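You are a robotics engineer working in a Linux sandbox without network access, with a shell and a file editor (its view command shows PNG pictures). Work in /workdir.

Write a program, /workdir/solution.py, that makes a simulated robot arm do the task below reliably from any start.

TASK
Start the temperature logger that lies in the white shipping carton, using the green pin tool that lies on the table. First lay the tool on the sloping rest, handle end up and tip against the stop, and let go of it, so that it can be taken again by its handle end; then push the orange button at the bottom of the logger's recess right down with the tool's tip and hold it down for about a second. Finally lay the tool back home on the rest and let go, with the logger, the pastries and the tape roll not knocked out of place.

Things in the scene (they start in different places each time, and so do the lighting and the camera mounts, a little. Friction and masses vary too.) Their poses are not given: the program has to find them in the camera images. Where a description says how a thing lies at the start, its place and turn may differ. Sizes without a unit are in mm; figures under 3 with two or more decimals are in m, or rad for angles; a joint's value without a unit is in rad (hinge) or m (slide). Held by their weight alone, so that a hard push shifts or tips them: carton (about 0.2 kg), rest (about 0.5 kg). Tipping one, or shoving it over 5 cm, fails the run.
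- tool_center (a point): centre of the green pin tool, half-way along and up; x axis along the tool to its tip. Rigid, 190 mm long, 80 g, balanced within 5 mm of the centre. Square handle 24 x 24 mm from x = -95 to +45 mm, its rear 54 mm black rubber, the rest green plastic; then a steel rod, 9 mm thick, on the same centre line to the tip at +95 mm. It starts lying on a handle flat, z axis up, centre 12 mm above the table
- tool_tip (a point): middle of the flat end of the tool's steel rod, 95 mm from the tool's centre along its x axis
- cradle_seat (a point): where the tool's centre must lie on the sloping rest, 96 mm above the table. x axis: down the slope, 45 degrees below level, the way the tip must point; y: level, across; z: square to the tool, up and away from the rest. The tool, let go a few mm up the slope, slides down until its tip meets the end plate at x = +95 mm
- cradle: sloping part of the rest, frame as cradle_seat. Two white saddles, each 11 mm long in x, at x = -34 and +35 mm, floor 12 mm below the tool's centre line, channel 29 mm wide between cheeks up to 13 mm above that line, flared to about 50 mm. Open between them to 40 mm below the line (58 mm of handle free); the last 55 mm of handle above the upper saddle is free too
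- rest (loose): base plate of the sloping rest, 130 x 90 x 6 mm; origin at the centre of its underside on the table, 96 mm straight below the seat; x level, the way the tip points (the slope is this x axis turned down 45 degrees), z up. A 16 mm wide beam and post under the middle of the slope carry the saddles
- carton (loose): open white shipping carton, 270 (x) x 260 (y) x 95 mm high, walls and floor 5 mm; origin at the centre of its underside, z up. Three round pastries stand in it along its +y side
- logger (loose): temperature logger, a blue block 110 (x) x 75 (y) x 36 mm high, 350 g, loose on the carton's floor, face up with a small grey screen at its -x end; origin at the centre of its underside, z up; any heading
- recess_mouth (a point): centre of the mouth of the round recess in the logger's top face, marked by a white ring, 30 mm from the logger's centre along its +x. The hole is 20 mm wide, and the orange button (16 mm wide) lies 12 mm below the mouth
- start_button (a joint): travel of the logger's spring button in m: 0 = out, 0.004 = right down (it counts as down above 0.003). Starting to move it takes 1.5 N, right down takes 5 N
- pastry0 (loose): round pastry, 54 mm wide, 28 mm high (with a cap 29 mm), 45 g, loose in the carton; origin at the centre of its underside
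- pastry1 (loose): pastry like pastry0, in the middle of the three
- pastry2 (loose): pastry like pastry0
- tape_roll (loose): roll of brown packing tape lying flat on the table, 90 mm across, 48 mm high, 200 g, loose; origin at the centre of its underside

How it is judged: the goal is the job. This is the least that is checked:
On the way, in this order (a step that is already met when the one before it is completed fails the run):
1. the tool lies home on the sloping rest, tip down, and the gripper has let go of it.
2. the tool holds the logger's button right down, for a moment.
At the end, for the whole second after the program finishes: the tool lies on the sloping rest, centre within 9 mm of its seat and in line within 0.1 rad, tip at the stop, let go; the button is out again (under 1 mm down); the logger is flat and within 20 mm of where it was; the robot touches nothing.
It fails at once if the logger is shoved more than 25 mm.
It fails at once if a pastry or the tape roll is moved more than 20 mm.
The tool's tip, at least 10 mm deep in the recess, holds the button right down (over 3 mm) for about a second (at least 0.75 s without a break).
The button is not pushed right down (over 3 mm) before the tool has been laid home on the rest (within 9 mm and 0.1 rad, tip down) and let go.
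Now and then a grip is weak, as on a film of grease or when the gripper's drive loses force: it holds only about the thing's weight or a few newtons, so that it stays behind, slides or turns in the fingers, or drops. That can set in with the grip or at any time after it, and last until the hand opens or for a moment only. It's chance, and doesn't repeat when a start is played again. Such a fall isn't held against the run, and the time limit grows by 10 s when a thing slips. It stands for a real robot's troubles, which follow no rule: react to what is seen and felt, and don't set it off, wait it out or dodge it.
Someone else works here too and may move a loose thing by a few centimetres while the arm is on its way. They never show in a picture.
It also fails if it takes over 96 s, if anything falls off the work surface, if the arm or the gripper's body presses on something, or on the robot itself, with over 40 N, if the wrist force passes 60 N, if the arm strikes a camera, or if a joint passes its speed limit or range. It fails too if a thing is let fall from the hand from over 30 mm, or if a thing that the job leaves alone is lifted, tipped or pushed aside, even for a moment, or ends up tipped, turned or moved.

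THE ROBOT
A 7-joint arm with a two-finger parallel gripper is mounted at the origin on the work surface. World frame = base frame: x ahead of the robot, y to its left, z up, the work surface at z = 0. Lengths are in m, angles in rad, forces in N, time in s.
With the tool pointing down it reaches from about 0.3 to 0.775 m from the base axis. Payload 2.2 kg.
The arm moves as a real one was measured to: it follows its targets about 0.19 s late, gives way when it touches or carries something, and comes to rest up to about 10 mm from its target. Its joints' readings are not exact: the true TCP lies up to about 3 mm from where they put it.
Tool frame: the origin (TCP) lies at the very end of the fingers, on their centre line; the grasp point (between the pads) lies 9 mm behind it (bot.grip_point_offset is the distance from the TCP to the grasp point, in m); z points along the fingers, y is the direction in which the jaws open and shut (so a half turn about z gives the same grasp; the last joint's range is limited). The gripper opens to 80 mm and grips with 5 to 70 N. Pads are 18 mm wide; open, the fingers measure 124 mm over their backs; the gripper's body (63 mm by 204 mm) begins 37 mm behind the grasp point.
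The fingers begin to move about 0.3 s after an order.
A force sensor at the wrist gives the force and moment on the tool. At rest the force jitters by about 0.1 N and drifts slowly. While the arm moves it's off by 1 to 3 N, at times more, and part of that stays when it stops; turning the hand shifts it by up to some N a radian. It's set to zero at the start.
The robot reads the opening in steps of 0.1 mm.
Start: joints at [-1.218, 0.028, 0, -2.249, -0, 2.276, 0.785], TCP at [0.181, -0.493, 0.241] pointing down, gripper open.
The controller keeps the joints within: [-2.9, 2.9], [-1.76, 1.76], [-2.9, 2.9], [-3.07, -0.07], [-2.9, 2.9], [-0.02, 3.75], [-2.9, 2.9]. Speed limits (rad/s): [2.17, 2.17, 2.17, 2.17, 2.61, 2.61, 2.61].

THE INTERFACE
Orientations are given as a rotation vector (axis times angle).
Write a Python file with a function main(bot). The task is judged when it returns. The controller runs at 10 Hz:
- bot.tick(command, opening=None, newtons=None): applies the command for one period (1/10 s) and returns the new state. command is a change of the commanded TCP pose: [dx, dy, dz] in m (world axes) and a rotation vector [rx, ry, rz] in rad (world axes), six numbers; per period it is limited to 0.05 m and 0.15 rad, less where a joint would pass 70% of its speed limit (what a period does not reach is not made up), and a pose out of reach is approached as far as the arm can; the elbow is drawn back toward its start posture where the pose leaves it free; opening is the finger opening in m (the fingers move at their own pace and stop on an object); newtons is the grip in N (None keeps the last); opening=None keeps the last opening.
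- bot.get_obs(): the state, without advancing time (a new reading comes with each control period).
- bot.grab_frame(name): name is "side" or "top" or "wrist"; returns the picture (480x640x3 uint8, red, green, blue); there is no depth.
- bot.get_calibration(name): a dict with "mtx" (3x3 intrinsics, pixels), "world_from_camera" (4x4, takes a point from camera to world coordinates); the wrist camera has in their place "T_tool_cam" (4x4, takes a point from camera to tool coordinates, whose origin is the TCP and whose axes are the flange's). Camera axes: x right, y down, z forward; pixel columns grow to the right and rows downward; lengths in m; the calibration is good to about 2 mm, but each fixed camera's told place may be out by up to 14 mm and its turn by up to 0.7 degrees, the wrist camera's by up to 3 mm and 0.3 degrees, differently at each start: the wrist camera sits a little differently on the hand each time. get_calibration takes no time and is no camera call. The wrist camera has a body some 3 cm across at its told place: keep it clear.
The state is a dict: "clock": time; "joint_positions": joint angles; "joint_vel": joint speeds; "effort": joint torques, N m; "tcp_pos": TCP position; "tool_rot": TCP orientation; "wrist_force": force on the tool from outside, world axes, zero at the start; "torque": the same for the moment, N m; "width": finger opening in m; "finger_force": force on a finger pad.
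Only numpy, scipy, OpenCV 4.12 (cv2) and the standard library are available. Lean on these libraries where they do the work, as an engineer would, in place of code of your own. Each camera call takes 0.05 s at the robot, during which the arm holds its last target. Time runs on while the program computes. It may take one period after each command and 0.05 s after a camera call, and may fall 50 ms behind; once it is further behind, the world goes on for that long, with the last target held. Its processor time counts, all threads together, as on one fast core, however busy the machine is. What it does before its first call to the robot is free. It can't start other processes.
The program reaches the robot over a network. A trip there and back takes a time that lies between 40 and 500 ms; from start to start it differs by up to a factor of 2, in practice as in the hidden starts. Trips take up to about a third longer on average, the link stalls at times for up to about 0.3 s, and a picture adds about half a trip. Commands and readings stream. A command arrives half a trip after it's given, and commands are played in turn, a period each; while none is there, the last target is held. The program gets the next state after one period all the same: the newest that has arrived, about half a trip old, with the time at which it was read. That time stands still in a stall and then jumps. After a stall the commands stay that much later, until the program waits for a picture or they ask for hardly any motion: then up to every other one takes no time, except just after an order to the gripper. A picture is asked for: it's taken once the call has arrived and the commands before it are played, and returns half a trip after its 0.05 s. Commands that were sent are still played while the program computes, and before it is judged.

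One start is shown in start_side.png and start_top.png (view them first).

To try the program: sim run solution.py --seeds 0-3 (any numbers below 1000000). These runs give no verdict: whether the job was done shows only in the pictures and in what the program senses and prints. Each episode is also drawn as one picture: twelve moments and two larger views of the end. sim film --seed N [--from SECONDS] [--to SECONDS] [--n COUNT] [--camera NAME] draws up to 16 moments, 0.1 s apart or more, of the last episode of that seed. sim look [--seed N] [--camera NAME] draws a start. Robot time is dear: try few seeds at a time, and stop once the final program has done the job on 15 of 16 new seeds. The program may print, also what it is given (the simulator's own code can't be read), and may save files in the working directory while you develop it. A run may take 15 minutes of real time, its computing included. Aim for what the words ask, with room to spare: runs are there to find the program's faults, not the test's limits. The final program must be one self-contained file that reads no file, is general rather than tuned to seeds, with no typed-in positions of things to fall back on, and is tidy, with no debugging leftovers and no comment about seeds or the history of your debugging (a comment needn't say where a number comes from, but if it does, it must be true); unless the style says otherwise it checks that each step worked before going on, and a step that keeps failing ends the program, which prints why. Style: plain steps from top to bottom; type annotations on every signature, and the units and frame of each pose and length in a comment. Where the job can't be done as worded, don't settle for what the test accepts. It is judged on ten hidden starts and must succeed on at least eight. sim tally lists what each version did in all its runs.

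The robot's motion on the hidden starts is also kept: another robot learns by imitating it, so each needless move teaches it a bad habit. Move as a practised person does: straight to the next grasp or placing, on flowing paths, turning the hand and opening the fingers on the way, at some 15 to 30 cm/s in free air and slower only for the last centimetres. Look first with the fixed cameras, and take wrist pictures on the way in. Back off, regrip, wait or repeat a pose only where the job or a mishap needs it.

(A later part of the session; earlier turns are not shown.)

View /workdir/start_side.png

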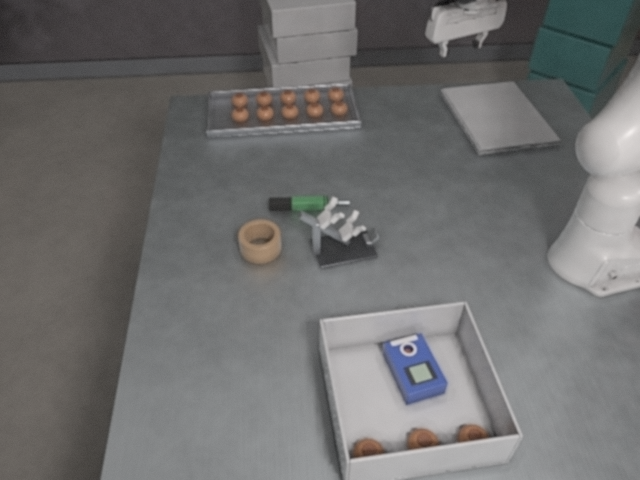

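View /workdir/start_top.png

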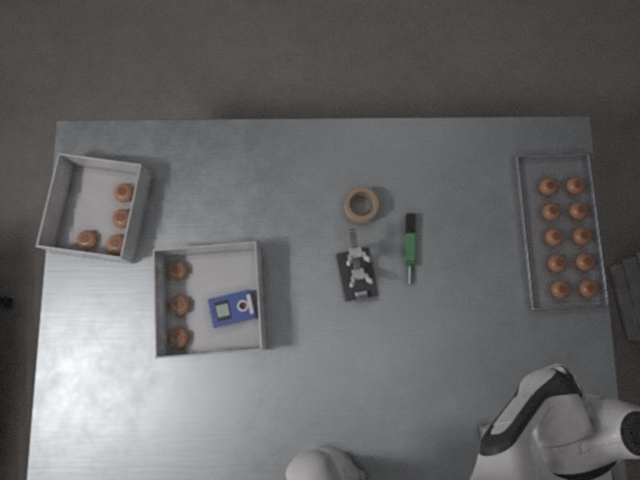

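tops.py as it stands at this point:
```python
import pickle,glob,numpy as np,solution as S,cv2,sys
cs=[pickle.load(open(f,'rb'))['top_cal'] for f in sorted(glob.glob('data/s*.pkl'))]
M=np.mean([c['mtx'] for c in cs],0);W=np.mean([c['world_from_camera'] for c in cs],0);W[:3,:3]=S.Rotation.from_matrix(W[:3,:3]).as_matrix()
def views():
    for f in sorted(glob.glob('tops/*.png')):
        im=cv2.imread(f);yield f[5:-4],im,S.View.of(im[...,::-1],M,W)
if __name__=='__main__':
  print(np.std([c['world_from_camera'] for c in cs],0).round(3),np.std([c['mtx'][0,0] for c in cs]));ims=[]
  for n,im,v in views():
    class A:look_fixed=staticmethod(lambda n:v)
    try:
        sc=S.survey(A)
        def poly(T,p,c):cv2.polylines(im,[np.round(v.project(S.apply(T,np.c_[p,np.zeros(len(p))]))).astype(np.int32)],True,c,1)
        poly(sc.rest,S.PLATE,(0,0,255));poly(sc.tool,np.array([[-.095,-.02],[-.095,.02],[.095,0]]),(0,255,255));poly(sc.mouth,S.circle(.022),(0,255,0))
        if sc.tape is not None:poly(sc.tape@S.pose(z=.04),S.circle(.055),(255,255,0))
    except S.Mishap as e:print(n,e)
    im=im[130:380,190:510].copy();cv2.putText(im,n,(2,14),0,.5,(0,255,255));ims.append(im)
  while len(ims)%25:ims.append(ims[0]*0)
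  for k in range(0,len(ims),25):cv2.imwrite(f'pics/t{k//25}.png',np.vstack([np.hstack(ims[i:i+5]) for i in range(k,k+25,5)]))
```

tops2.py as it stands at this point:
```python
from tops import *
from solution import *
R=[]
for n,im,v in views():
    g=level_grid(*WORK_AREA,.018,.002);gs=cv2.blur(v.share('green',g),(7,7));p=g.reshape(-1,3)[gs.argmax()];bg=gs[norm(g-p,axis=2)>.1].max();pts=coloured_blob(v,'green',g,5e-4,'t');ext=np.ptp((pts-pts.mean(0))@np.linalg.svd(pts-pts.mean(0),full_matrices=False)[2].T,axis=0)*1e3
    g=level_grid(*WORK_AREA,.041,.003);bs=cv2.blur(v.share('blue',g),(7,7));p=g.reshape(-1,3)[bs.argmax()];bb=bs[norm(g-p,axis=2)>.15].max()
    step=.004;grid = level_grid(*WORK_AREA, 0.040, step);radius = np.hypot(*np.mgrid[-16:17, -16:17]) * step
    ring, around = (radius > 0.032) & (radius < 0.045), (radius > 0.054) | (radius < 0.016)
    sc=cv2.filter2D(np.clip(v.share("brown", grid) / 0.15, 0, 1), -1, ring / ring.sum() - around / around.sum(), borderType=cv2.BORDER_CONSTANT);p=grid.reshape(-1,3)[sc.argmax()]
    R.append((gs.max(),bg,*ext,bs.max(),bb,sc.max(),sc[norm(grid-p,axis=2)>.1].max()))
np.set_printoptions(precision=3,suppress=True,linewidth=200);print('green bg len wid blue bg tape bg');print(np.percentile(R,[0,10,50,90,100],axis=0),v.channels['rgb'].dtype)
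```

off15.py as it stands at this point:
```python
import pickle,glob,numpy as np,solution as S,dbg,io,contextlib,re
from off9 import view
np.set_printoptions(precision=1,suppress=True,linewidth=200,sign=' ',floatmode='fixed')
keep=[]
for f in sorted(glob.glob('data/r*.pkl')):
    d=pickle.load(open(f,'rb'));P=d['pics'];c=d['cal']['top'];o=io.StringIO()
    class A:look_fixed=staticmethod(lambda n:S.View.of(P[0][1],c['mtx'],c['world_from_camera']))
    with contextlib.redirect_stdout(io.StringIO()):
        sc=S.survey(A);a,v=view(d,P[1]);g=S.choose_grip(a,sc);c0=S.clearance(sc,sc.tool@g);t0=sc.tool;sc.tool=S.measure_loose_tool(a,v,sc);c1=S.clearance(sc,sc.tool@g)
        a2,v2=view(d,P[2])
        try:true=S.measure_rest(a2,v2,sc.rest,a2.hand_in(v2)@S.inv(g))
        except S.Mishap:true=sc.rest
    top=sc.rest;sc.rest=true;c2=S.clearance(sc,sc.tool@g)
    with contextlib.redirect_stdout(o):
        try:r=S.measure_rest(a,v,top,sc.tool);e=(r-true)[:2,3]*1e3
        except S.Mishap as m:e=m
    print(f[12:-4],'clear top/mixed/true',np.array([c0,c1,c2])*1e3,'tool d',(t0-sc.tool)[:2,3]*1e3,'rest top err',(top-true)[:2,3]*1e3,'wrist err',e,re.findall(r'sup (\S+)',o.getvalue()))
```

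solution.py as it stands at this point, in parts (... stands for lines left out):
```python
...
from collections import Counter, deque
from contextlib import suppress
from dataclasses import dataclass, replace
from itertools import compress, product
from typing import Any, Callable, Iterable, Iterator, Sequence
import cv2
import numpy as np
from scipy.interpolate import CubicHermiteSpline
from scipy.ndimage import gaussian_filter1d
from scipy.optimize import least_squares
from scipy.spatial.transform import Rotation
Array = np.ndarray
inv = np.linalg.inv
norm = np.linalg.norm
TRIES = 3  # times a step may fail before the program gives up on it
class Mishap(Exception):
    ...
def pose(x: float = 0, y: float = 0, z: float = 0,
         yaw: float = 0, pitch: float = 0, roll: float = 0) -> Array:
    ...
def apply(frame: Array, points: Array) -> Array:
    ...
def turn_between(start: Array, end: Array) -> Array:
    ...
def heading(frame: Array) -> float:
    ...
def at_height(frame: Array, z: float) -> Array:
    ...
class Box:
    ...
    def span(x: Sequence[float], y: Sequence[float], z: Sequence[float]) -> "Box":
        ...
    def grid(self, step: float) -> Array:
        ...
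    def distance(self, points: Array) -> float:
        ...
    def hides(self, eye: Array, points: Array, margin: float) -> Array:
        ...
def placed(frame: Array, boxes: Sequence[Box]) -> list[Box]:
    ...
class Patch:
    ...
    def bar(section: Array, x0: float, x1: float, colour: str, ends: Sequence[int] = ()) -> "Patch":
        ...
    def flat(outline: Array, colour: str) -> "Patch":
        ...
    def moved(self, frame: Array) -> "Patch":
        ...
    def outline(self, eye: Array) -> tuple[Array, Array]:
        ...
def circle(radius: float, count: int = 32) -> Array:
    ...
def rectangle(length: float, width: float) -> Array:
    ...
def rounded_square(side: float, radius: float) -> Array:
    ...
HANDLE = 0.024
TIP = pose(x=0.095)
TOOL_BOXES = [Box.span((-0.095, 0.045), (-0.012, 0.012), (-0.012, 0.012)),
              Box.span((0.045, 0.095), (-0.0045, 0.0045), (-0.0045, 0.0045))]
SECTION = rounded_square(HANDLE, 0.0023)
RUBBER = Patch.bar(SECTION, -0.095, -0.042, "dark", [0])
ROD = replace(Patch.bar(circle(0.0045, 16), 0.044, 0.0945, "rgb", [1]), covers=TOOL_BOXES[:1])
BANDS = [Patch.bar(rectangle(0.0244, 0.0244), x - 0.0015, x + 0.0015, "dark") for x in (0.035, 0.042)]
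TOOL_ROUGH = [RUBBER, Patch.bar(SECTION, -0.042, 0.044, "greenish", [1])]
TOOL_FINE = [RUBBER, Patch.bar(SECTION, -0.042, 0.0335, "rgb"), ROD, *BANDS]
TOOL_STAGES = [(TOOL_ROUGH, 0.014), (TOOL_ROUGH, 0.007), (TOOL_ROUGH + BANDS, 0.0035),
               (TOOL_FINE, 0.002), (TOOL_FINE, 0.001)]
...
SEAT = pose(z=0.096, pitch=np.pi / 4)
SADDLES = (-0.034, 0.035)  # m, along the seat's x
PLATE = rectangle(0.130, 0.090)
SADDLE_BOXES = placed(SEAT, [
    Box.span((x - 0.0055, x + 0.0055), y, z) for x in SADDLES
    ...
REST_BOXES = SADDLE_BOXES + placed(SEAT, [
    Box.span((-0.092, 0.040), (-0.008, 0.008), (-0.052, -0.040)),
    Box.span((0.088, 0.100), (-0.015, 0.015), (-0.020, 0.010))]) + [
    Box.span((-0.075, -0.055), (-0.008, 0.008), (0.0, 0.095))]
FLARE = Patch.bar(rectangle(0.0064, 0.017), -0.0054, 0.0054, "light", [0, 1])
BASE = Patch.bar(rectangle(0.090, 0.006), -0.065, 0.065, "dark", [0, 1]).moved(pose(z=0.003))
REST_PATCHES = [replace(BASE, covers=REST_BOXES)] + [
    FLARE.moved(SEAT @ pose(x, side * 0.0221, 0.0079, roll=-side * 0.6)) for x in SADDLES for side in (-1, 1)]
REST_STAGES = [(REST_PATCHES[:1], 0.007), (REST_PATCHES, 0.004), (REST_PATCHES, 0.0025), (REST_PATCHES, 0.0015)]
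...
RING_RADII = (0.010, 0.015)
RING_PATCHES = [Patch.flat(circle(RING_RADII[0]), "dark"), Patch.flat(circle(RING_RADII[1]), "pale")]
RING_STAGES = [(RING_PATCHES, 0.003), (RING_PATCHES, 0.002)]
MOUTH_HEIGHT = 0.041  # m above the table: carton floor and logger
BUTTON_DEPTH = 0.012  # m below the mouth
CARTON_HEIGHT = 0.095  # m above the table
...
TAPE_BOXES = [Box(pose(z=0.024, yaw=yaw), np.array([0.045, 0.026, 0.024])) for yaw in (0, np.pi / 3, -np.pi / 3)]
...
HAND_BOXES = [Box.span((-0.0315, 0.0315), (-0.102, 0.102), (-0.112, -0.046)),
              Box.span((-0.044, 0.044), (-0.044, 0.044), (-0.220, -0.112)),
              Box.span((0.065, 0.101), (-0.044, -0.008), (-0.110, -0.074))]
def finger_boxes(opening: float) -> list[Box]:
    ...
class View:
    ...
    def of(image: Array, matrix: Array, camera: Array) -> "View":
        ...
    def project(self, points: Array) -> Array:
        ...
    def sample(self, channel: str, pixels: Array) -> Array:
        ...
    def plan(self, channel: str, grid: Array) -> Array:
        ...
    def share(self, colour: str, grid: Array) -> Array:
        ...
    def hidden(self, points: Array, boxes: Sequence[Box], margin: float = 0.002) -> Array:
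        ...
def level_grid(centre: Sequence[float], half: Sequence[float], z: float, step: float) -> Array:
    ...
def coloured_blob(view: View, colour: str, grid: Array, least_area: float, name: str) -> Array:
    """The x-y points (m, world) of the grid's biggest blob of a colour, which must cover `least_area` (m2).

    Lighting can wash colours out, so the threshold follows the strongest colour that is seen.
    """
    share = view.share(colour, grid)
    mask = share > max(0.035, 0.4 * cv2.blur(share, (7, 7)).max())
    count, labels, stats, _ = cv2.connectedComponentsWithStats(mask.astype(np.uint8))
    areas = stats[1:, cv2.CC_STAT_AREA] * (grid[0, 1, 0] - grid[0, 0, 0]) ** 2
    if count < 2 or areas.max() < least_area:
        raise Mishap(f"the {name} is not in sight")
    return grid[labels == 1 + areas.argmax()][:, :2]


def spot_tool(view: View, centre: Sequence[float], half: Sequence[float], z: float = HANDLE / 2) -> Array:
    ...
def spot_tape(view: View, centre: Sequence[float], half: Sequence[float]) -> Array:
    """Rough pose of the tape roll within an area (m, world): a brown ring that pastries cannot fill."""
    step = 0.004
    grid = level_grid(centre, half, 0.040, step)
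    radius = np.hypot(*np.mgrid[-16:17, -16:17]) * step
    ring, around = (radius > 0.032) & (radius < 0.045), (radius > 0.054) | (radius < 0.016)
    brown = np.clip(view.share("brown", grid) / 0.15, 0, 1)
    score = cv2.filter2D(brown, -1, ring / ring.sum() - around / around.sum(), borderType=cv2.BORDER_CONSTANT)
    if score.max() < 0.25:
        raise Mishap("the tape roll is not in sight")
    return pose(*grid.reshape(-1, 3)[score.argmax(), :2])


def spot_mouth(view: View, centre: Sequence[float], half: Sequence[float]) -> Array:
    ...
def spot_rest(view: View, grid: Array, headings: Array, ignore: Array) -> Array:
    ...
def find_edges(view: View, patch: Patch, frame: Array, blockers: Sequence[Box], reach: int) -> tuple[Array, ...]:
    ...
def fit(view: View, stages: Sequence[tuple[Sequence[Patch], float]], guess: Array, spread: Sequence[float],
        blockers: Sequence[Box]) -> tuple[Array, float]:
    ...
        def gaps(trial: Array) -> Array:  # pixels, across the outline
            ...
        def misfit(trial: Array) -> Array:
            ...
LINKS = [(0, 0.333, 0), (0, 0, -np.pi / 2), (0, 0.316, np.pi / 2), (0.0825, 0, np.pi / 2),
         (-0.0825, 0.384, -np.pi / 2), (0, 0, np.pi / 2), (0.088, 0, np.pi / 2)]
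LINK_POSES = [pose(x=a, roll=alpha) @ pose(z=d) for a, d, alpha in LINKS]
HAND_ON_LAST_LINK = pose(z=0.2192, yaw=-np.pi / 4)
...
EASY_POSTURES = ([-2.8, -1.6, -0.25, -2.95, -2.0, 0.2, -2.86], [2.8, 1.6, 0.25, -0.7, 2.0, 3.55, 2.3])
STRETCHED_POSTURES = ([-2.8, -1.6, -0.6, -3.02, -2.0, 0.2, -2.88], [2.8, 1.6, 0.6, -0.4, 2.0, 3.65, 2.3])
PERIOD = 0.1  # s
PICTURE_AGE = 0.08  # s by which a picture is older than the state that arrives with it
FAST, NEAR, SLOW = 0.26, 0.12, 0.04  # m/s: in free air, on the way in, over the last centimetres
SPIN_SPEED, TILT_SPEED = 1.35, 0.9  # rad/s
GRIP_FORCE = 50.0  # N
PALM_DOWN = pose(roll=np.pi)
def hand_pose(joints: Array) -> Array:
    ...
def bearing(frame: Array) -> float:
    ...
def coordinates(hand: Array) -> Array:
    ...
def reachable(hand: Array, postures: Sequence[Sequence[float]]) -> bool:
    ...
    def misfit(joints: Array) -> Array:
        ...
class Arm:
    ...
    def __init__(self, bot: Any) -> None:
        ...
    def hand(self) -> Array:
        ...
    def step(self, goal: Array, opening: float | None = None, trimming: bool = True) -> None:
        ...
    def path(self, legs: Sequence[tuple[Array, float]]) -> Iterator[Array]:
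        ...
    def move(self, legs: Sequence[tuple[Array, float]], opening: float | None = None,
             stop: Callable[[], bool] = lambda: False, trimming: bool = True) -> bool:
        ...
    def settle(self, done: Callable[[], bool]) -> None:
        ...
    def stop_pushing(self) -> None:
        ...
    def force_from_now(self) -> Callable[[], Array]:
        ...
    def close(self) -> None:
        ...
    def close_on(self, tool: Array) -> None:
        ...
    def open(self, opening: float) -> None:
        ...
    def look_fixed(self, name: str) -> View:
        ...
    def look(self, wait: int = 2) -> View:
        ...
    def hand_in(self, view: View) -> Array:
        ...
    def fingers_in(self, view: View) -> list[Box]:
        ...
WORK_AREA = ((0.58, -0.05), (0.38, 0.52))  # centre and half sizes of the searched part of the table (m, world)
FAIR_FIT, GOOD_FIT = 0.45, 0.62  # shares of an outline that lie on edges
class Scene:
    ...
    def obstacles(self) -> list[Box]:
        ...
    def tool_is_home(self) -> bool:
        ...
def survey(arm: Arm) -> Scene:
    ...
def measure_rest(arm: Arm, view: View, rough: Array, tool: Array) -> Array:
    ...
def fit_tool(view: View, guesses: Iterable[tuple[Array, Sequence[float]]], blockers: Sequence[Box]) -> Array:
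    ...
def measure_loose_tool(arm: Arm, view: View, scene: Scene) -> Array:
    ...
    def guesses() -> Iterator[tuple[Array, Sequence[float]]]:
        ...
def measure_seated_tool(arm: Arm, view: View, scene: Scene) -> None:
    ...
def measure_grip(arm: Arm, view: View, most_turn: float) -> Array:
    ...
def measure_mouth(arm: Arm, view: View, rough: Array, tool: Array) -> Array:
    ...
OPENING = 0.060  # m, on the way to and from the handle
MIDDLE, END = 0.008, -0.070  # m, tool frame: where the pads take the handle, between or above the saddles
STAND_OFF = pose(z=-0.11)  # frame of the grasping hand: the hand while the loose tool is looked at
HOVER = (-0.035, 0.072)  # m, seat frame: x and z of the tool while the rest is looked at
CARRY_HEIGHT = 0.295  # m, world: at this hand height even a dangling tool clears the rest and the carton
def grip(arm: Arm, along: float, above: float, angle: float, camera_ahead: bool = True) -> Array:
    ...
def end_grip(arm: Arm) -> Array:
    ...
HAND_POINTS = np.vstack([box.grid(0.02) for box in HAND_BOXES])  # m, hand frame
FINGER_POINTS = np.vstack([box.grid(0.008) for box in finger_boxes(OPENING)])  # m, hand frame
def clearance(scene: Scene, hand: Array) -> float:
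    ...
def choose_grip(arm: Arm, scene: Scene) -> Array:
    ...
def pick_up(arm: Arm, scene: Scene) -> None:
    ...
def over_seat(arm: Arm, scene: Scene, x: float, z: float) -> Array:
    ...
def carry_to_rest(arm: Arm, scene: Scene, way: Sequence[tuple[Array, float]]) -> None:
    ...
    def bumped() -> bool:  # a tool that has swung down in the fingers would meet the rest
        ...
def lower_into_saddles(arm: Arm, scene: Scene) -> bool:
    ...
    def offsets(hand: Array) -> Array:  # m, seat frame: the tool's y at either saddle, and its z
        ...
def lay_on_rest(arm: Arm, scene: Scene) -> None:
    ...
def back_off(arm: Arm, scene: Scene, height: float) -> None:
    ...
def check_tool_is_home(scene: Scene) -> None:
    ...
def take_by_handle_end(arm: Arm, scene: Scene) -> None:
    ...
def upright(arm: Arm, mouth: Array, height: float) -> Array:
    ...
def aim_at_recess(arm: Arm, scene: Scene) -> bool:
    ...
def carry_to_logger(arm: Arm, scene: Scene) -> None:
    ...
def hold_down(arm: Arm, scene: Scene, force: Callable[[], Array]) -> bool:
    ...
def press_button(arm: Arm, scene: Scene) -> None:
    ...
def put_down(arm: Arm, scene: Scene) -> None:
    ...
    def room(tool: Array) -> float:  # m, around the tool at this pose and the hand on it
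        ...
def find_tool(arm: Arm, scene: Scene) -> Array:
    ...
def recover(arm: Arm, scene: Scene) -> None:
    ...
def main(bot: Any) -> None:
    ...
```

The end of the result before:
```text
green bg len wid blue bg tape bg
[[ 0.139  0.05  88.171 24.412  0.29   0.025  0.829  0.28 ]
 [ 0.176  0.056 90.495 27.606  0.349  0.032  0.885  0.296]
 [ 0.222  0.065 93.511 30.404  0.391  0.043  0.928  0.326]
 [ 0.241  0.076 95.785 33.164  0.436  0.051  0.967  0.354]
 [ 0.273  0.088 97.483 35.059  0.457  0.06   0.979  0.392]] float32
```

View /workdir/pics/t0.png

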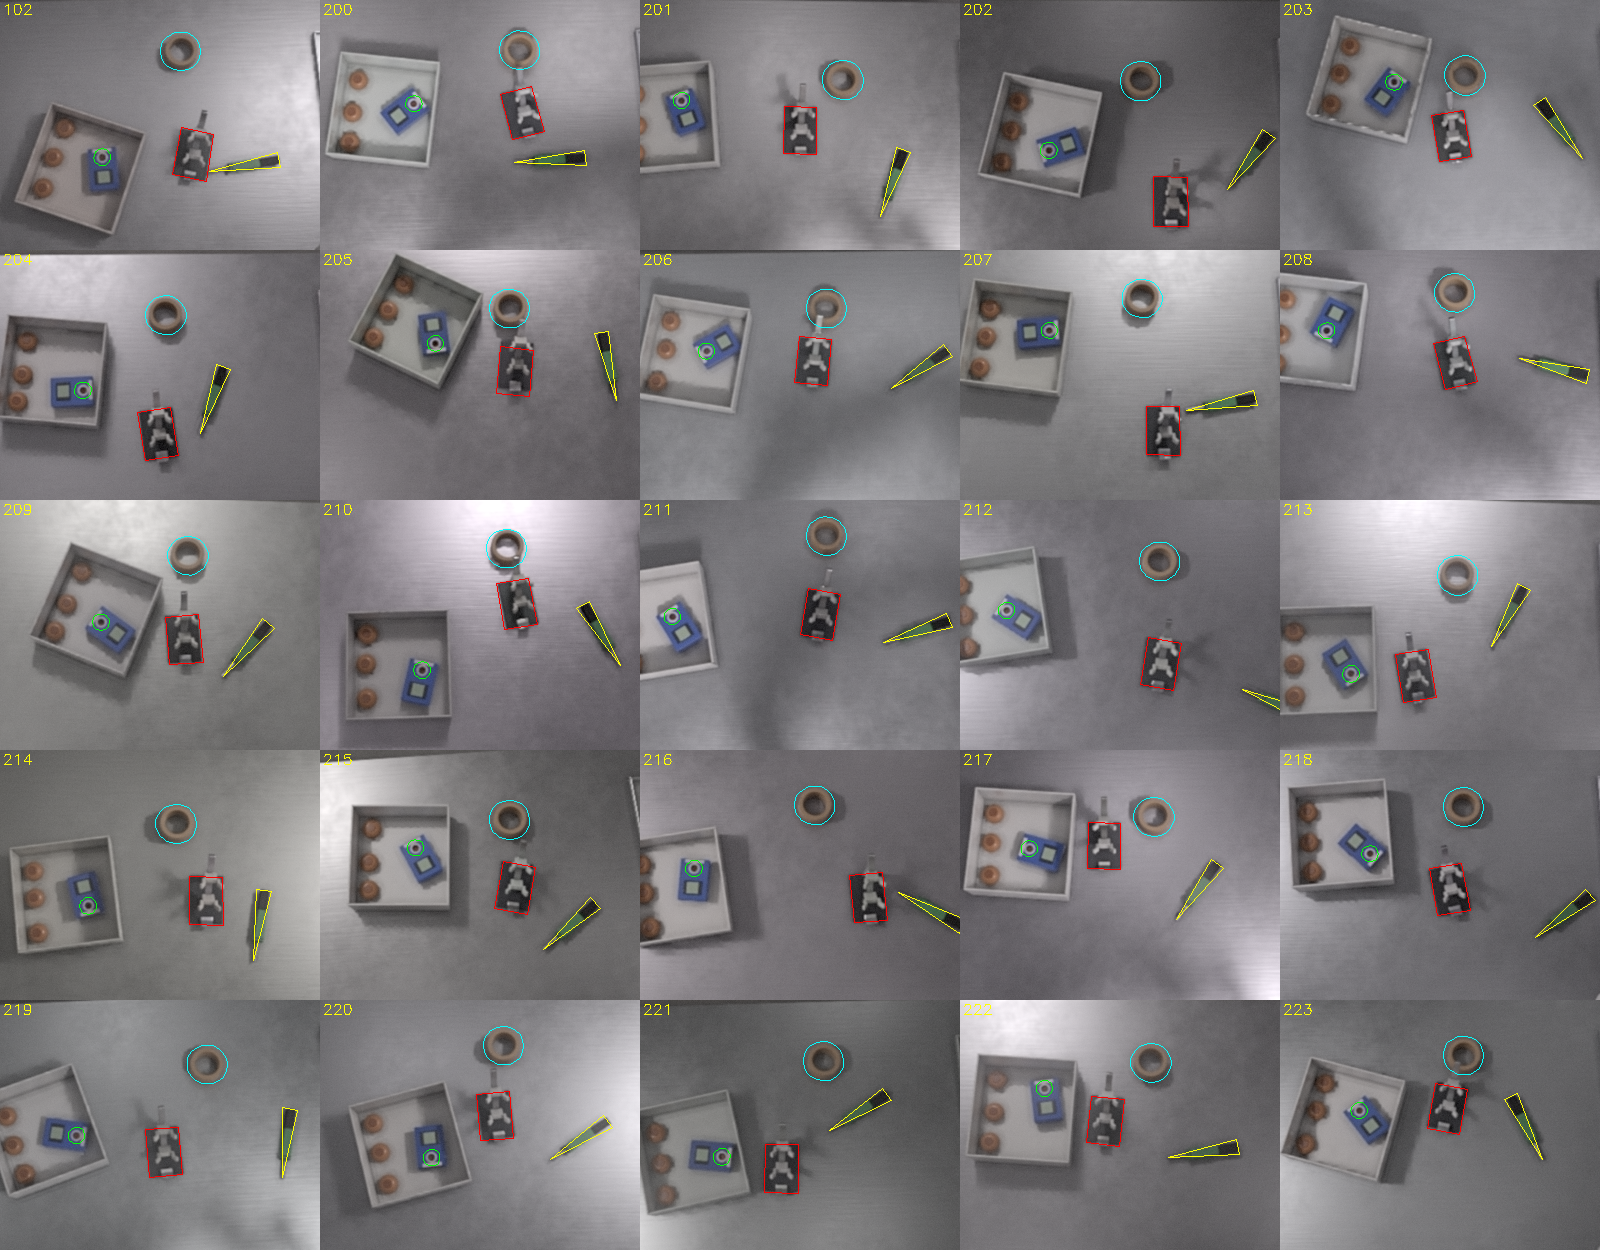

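```bash
cd /workdir && sed -i 's/score.max() < 0.25:/score.max() < 0.5:/; s/max(0.035, 0.4/max(0.05, 0.4/' solution.py && (seq 248 347 | while read s; do p=$(sim look --seed $s --camera top | awk '{print $2}'); cp $p tops/$s.png; done); cat > tops3.py <<'E'
from tops import *
import collections
C=collections.Counter()
for n,im,v in views():
    class A:
        look_fixed=staticmethod(lambda n:v)
        class bot:grip_point_offset=.0088
    try:
        sc=S.survey(A);info=(n,sc.tool[:2,3].round(2),round(np.degrees(S.heading(sc.tool))%360),sc.rest[:2,3].round(2),round(np.degrees(S.heading(sc.rest))%360),sc.tape[:2,3].round(2),sc.mouth[:2,3].round(2))
        if not(80<info[2]<225 and 158<info[4]<202):print('odd',*info)
        g=S.choose_grip(A,sc);c=S.clearance(sc,sc.tool@g);C[('mid' if g[0,3]>-.03 else 'end',bool(g[0,0]>0))]+=1
        if c<.012 or g[0,3]<-.03:print(*info,'clear %.1f'%(c*1e3),g[0,3].round(2),np.degrees(np.arccos(g[0,2])).round(),g[0,0]>0)
    except S.Mishap as e:print(e,*info)
print(C)
E
python tops2.py; python tops3.py; python tops.py | tail -n +5; python off12.py | awk '/nan/ || NR%8==0'; python off15.py 2>&1 | grep -o "wrist err.*" | xargs -d'\n' | cut -c1-1500
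```

```text
green bg len wid blue bg tape bg
[[ 0.122  0.045 86.29  24.32   0.268  0.022  0.821  0.274]
 [ 0.162  0.054 90.399 27.014  0.344  0.032  0.885  0.294]
 [ 0.213  0.065 93.552 30.142  0.398  0.042  0.932  0.324]
 [ 0.237  0.075 96.001 32.718  0.438  0.053  0.964  0.358]
 [ 0.273  0.088 99.358 35.059  0.465  0.066  0.987  0.422]] float32
200 [ 0.48 -0.26] 94 [ 0.61 -0.18] 195 [ 0.78 -0.17] [0.62 0.11] clear 21.0 -0.06 45.0 True
odd 208 [ 0.6  -0.38] 76 [ 0.61 -0.11] 195 [ 0.8  -0.11] [0.68 0.24]
odd 212 [ 0.37 -0.48] 68 [ 0.47 -0.18] 170 [ 0.74 -0.17] [0.6  0.23]
213 [ 0.6  -0.25] 151 [ 0.44 -0.  ] 190 [ 0.7  -0.11] [0.43 0.16] clear 28.6 -0.07 75.0 False
214 [ 0.44 -0.33] 170 [ 0.51 -0.19] 180 [ 0.71 -0.11] [0.48 0.12] clear 22.2 -0.07 60.0 True
odd 216 [ 0.48 -0.42] 62 [ 0.52 -0.25] 185 [ 0.76 -0.11] [0.58 0.21]
229 [ 0.46 -0.28] 151 [ 0.61 -0.23] 175 [ 0.72 -0.13] [0.51 0.19] clear 10.6 0.01 80.0 False
odd 248 [ 0.48 -0.35] 77 [ 0.46 -0.18] 190 [ 0.75 -0.17] [0.56 0.16]
250 [ 0.69 -0.22] 159 [ 0.49 -0.15] 185 [ 0.74 -0.09] [0.63 0.29] clear 8.7 -0.07 90.0 True
the tool lies where the hand cannot take it 253 [ 0.57 -0.27] 199 [ 0.58 -0.13] 185 [ 0.74 -0.1 ] [0.55 0.21]
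254 [ 0.43 -0.3 ] 112 [ 0.55 -0.21] 180 [ 0.75 -0.12] [0.66 0.19] clear 33.5 -0.07 60.0 True
258 [ 0.45 -0.3 ] 134 [ 0.57 -0.2 ] 190 [ 0.76 -0.16] [0.61 0.1 ] clear 23.0 -0.07 60.0 False
262 [ 0.47 -0.26] 134 [ 0.59 -0.18] 180 [ 0.76 -0.16] [0.66 0.08] clear 28.5 -0.07 60.0 True
the tool lies where the hand cannot take it 263 [ 0.61 -0.27] 210 [ 0.6  -0.13] 195 [ 0.77 -0.11] [0.42 0.12]
264 [ 0.61 -0.25] 150 [ 0.61 -0.12] 175 [ 0.74 -0.19] [0.5  0.29] clear 11.8 0.01 70.0 True
273 [ 0.47 -0.26] 192 [ 0.42 -0.15] 195 [ 0.77 -0.14] [0.56 0.23] clear 19.0 -0.07 60.0 False
the tool lies where the hand cannot take it 286 [ 0.61 -0.28] 165 [ 0.45 -0.1 ] 180 [ 0.7  -0.18] [0.63 0.05]
287 [ 0.51 -0.23] 181 [ 0.51 -0.08] 170 [ 0.8 -0.1] [0.66 0.2 ] clear 18.4 -0.07 60.0 True
odd 290 [ 0.38 -0.39] 60 [0.54 0.02] 185 [ 0.74 -0.17] [0.56 0.25]
odd 291 [ 0.6  -0.34] 77 [ 0.47 -0.1 ] 185 [ 0.77 -0.13] [0.43 0.24]
292 [ 0.63 -0.23] 138 [ 0.58 -0.08] 180 [ 0.74 -0.14] [0.57 0.17] clear 6.2 -0.07 90.0 True
odd 296 [ 0.53 -0.32] 66 [ 0.55 -0.17] 185 [ 0.79 -0.11] [0.49 0.12]
303 [ 0.52 -0.22] 178 [ 0.5  -0.13] 180 [ 0.77 -0.09] [0.58 0.09] clear 10.7 -0.07 60.0 True
315 [ 0.65 -0.28] 216 [ 0.57 -0.15] 180 [ 0.72 -0.13] [0.64 0.13] clear 4.1 0.01 80.0 False
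319 [ 0.58 -0.26] 171 [ 0.41 -0.14] 170 [ 0.7  -0.15] [0.52 0.27] clear 10.5 0.01 60.0 True
327 [ 0.44 -0.22] 112 [ 0.59 -0.23] 175 [ 0.76 -0.08] [0.66 0.16] clear 4.1 0.01 80.0 False
the logger's white ring is not in sight 328 [ 0.64 -0.32] 172 [ 0.52 -0.2 ] 190 [ 0.74 -0.19] [0.58 0.09]
331 [ 0.64 -0.22] 126 [ 0.46 -0.24] 185 [ 0.72 -0.11] [0.53 0.16] clear 9.3 0.01 70.0 False
334 [ 0.49 -0.28] 156 [ 0.52 -0.16] 185 [ 0.68 -0.11] [0.44 0.2 ] clear 10.2 0.01 52.0 True
odd 345 [ 0.59 -0.32] 74 [ 0.47 -0.1 ] 190 [ 0.71 -0.11] [0.66 0.1 ]
346 [ 0.55 -0.23] 193 [ 0.5  -0.09] 175 [ 0.78 -0.09] [0.49 0.23] clear 17.0 -0.07 60.0 True
the tool lies where the hand cannot take it 347 [ 0.59 -0.31] 188 [ 0.61 -0.2 ] 185 [ 0.77 -0.13] [0.5  0.08]
Counter({('mid', True): 89, ('mid', False): 43, ('end', True): 9, ('end', False): 3})
329 the logger's white ring is not in sight
8764.4 end 1 [-4.5 -4.6 -4.6 -4.5 -4.5] ['0.86', '0.76', '0.8', '0.78', '0.76', '0.76']
8909.6 end 1 [-1.1 -1.1 -1.1 -1.1 -1.1] ['0.88', '0.92', '0.92', '0.92', '0.92', '0.92']
9546.7 mid 1 [-2.1 -2.1 -2.1 -2.1 -2.1] ['0.76', '0.77', '0.77', '0.77', '0.77', '0.77']
9547.8 mid 1 [ nan -1.9 -1.9 -1.9 -1.9] ['0.84', '0.08', '0.9', '0.9', '0.9', '0.9']
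9662.9 end 1 [-1.0 -1.0 -1.0 -1.0 -1.0] ['0.86', '0.84', '0.84', '0.84', '0.84', '0.84']
0038.2 mid 0 [-0.8 -0.8 -0.8 -0.8 -0.8] ['0.92', '0.76', '0.78', '0.76', '0.76', '0.74']
0201.2 mid 0 [-0.0 -0.0 -0.0 -0.0 -0.0] ['0.87', '0.93', '0.92', '0.92', '0.92', '0.93']
wrist err [ 2.5 -5.1] ['0.5'] wrist err the rest is not in sight [] wrist err [ 1.1 -2.8] ['0.72'] wrist err [-1.4  0.5] ['0.78'] wrist err the rest is not in sight [] wrist err [ 1.9 -2.0] ['0.76'] wrist err [ 1.7 -3.3] ['0.84'] wrist err [ 1.5 -3.6] ['0.88'] wrist err the rest cannot be made out ['0.26'] wrist err the rest is not in sight [] wrist err the rest is not in sight [] wrist err [-2.5 -6.5] ['0.72'] wrist err [-0.0  1.0] ['0.74'] wrist err the rest is not in sight [] wrist err [ 2.2 -1.4] ['0.62'] wrist err the rest is not in sight [] wrist err [ 5.3 -3.2] ['0.71'] wrist err the rest is not in sight [] wrist err the rest is not in sight [] wrist err [ 5.5 -3.2] ['0.71'] wrist err [-2.6 -6.5] ['0.72'] wrist err the rest cannot be made out ['0.44'] wrist err [-1.3 -0.7] ['0.6'] wrist err [-1.0 -0.1] ['0.54'] wrist err [-2.4 -5.9] ['0.72'] wrist err [ 8.8 -8.9] ['0.61']
```

```bash
cd /workdir && cat > tops4.py <<'E'
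from tops import *
from solution import *
ims=[]
for n,im,v in views():
    if n not in sys.argv[1:]:continue
    ims.append(cv2.resize(im[130:380,190:510],None,fx=1.6,fy=1.6))
    class A:
        look_fixed=staticmethod(lambda n:v)
        class bot:grip_point_offset=.0088
    try:scene=S.survey(A)
    except Mishap:continue
    seat=scene.rest@SEAT;print(n)
    for along, angles in [(MIDDLE, (45,52, 60, 70, 80, 90,105)), (END, (30,38, 45, 60, 75, 90,105))]:
      for ah in (True,False):
        row=[]
        for d in angles:
            o=grip(A,along,.005,np.radians(d),ah);h=scene.tool@o
            body=np.vstack([apply(h@pose(z=-b),HAND_POINTS) for b in(0,.025,.05)])
            gr=min(b.distance(body) for b in placed(scene.rest,REST_BOXES));gt=min(b.distance(body) for b in placed(scene.tape,TAPE_BOXES))
            row.append(f'{d}:{clearance(scene,h)*1e3:3.0f}(r{gr*1e3:.0f} t{gt*1e3:.0f})'+''.join(str(int(reachable(x,STRETCHED_POSTURES))) for x in[h,seat@o,seat@pose(x=HOVER[0],z=HOVER[1])@o]))
        print(' ',along,int(ah),' '.join(row))
while len(ims)%3:ims.append(ims[0]*0)
cv2.imwrite('pics/a.png',np.vstack([np.hstack(ims[i:i+3]) for i in range(0,len(ims),3)]))
E
python tops4.py 253 263 286 347 315 329
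```

View /workdir/pics/a.png

```text
253
  0.008 1 45: -3(r-3 t71)111 52: -4(r-4 t87)111 60: -4(r-4 t104)111 70: -4(r-4 t120)110 80:  0(r0 t135)111 90: -1(r-1 t143)101 105:  2(r2 t154)100
  0.008 0 45: -8(r-3 t29)111 52: -4(r-4 t42)111 60: -4(r-4 t57)111 70: -4(r-4 t71)111 80:  0(r0 t81)111 90: -1(r-1 t94)100 105:  2(r2 t120)100
  -0.07 1 30: -5(r-1 t-5)011 38: -2(r-2 t6)011 45: -2(r-2 t17)011 60: -4(r-4 t38)111 75: -5(r-5 t54)110 90: -4(r-4 t66)111 105: -2(r-2 t77)100
  -0.07 0 30:-38(r-1 t-5)011 38:-22(r-2 t6)011 45: -8(r-2 t9)011 60: -4(r-4 t9)111 75: -5(r-5 t19)111 90: -4(r-4 t44)101 105: -2(r-2 t72)100
263
  0.008 1 45: -4(r-4 t60)111 52: -2(r-2 t77)111 60: -2(r-2 t94)111 70: -4(r-4 t113)110 80: -3(r-3 t132)110 90: -4(r-4 t146)111 105:  5(r5 t157)000
  0.008 0 45: -8(r-4 t6)111 52: -2(r-2 t22)111 60: -2(r-2 t38)111 70: -4(r-4 t56)111 80: -3(r-3 t69)111 90: -4(r-4 t84)101 105:  5(r5 t113)100
  -0.07 1 30: -9(r-7 t-9)011 38: -7(r-7 t-2)011 45: -8(r-8 t11)011 60: -7(r-7 t39)111 75: -8(r-8 t57)110 90: -3(r-3 t68)110 105: -4(r-4 t80)000
  -0.07 0 30:-38(r-7 t-22)011 38:-22(r-7 t-22)011 45:-22(r-8 t-22)011 60:-13(r-7 t-13)111 75: -8(r-8 t6)111 90: -3(r-3 t34)111 105: -4(r-4 t62)100
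286
  0.008 1 45:-16(r130 t-16)011 52:-16(r125 t-16)011 60:-15(r120 t-15)111 70: -7(r111 t-7)110 80:  0(r99 t0)101 90:  6(r85 t6)100 105: 14(r61 t14)100
  0.008 0 45:-16(r130 t-16)011 52:-16(r125 t-16)011 60:-15(r120 t-15)111 70: -7(r111 t-7)111 80:  0(r99 t0)100 90:  6(r85 t6)100 105: 14(r61 t14)100
  -0.07 1 30: -5(r211 t-5)011 38: -7(r204 t-7)011 45: -5(r199 t-5)011 60: -5(r187 t-5)011 75:  1(r176 t1)111 90:  6(r156 t6)101 105: -3(r124 t-3)100
  -0.07 0 30:-38(r211 t-5)011 38:-22(r204 t-7)011 45: -8(r199 t-5)011 60: -5(r187 t-5)011 75:  1(r176 t1)111 90:  6(r156 t6)100 105: -3(r124 t-3)100
315
  0.008 1 45: -3(r-3 t22)011 52: -2(r-2 t34)011 60: -2(r-2 t45)011 70:  1(r1 t58)011 80:  4(r4 t68)011 90:  3(r3 t75)001 105: 12(r12 t87)000
  0.008 0 45: -8(r-3 t-8)011 52: -6(r-2 t-6)111 60: -3(r-2 t-3)111 70:  1(r1 t8)111 80:  4(r4 t21)101 90:  3(r3 t41)100 105: 12(r12 t71)100
  -0.07 1 30:-23(r16 t-23)011 38:-18(r10 t-18)011 45:-15(r6 t-15)011 60:-11(r-1 t-11)011 75: -4(r-4 t-3)011 90: -3(r-3 t6)011 105: -3(r-3 t16)000
  -0.07 0 30:-38(r16 t-23)011 38:-22(r10 t-18)011 45:-15(r6 t-15)011 60:-11(r-1 t-11)011 75: -4(r-4 t-3)111 90: -3(r-3 t6)101 105: -3(r-3 t16)100
347
  0.008 1 45: -7(r-7 t74)011 52: -6(r-6 t89)111 60: -4(r-4 t105)111 70: -5(r-5 t121)110 80: -4(r-4 t134)110 90: -5(r-5 t142)111 105: -2(r-2 t152)100
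  0.008 0 45: -8(r-7 t68)011 52: -6(r-6 t76)111 60: -4(r-4 t89)111 70: -5(r-5 t101)111 80: -4(r-4 t110)111 90: -5(r-5 t119)101 105: -2(r-2 t140)100
  -0.07 1 30: -7(r-7 t8)011 38: -7(r-7 t21)011 45: -7(r-7 t31)011 60: -7(r-7 t47)011 75: -7(r-7 t59)110 90: -7(r-7 t69)110 105: -4(r-4 t79)100
  -0.07 0 30:-38(r-7 t8)011 38:-22(r-7 t21)011 45: -8(r-7 t31)011 60: -7(r-7 t47)011 75: -7(r-7 t59)111 90: -7(r-7 t69)111 105: -4(r-4 t79)100
```

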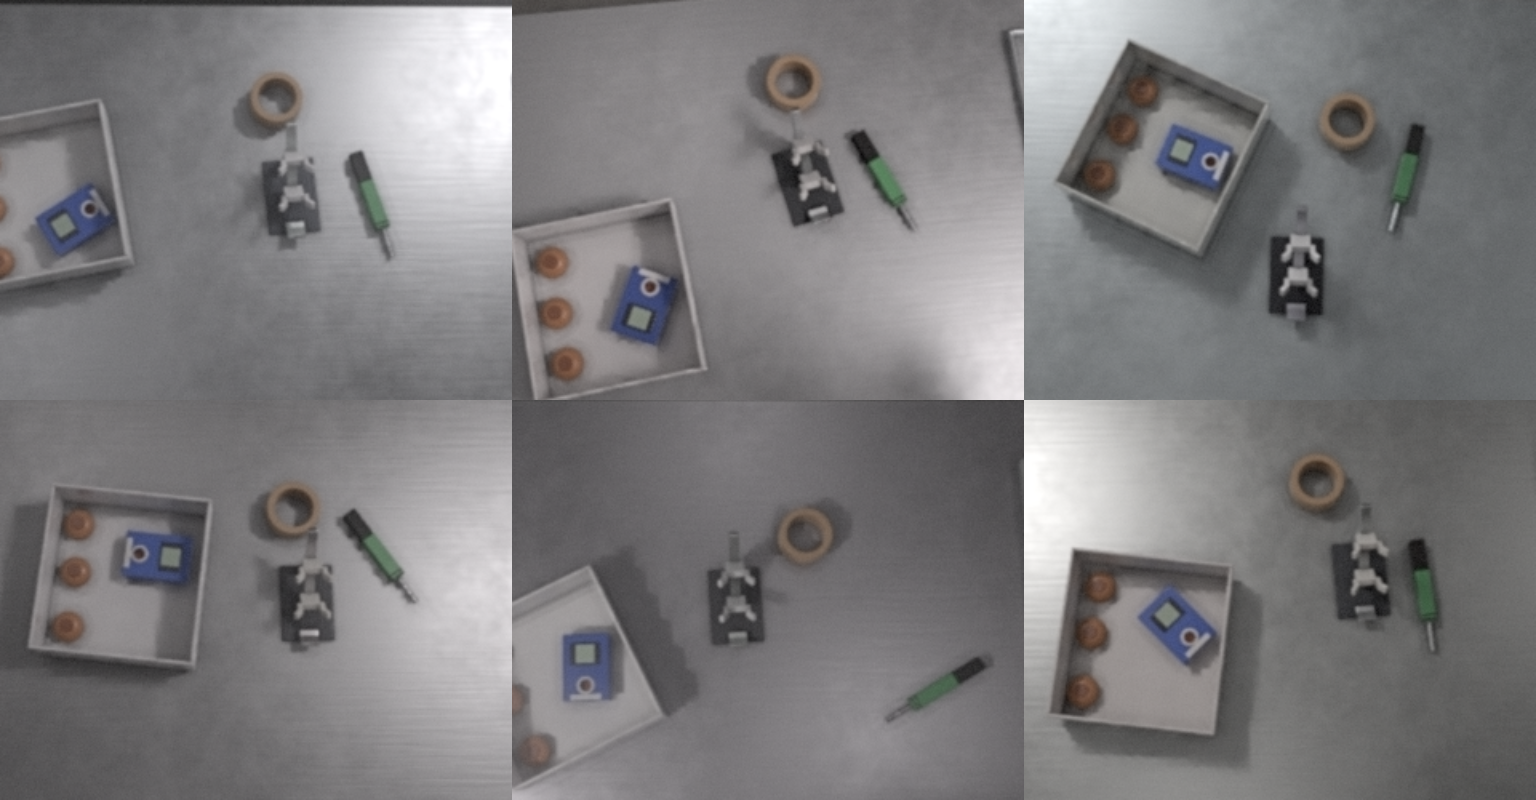

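```bash
cd /workdir && cat > tops5.py <<'E'
from tops import *
from solution import *
R=[]
for n,im,view in views():
    grid = level_grid(*WORK_AREA, MOUTH_HEIGHT, 0.003);logger = coloured_blob(view, "blue", grid, 1e-3, "logger");step = 0.001
    grid = level_grid(logger.mean(axis=0), (0.09, 0.09), MOUTH_HEIGHT, step);pale = np.log(view.plan("pale", grid) + 8);scores = []
    for direction in circle(1 / step)[::2]:
        inner, ring, outer = [np.roll(pale, np.round(-r * direction).astype(int), axis=(1, 0)) for r in (0.007, 0.0125, 0.018)]
        scores.append(np.clip(np.nan_to_num(np.minimum(ring - inner, ring - outer)), -0.1, 0.4))
    sc=np.mean(scores,0);p=grid.reshape(-1,3)[sc.argmax()];R.append((int(n),sc.max(),sc[norm(grid-p,axis=2)>.012].max(),norm(p[:2]-logger.mean(0))))
np.set_printoptions(precision=3,suppress=True);R=np.array(R);print(R[R[:,1].argsort()[:6]]);print(np.percentile(R,[0,50,100],axis=0))
E
python tops5.py
```

```text
[[329.      0.117   0.023   0.036]
 [222.      0.123   0.056   0.039]
 [254.      0.139   0.025   0.039]
 [255.      0.159   0.027   0.035]
 [206.      0.159   0.018   0.036]
 [346.      0.16    0.037   0.037]]
[[102.      0.117   0.011   0.031]
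 [273.      0.206   0.036   0.035]
 [347.      0.288   0.088   0.042]]
```

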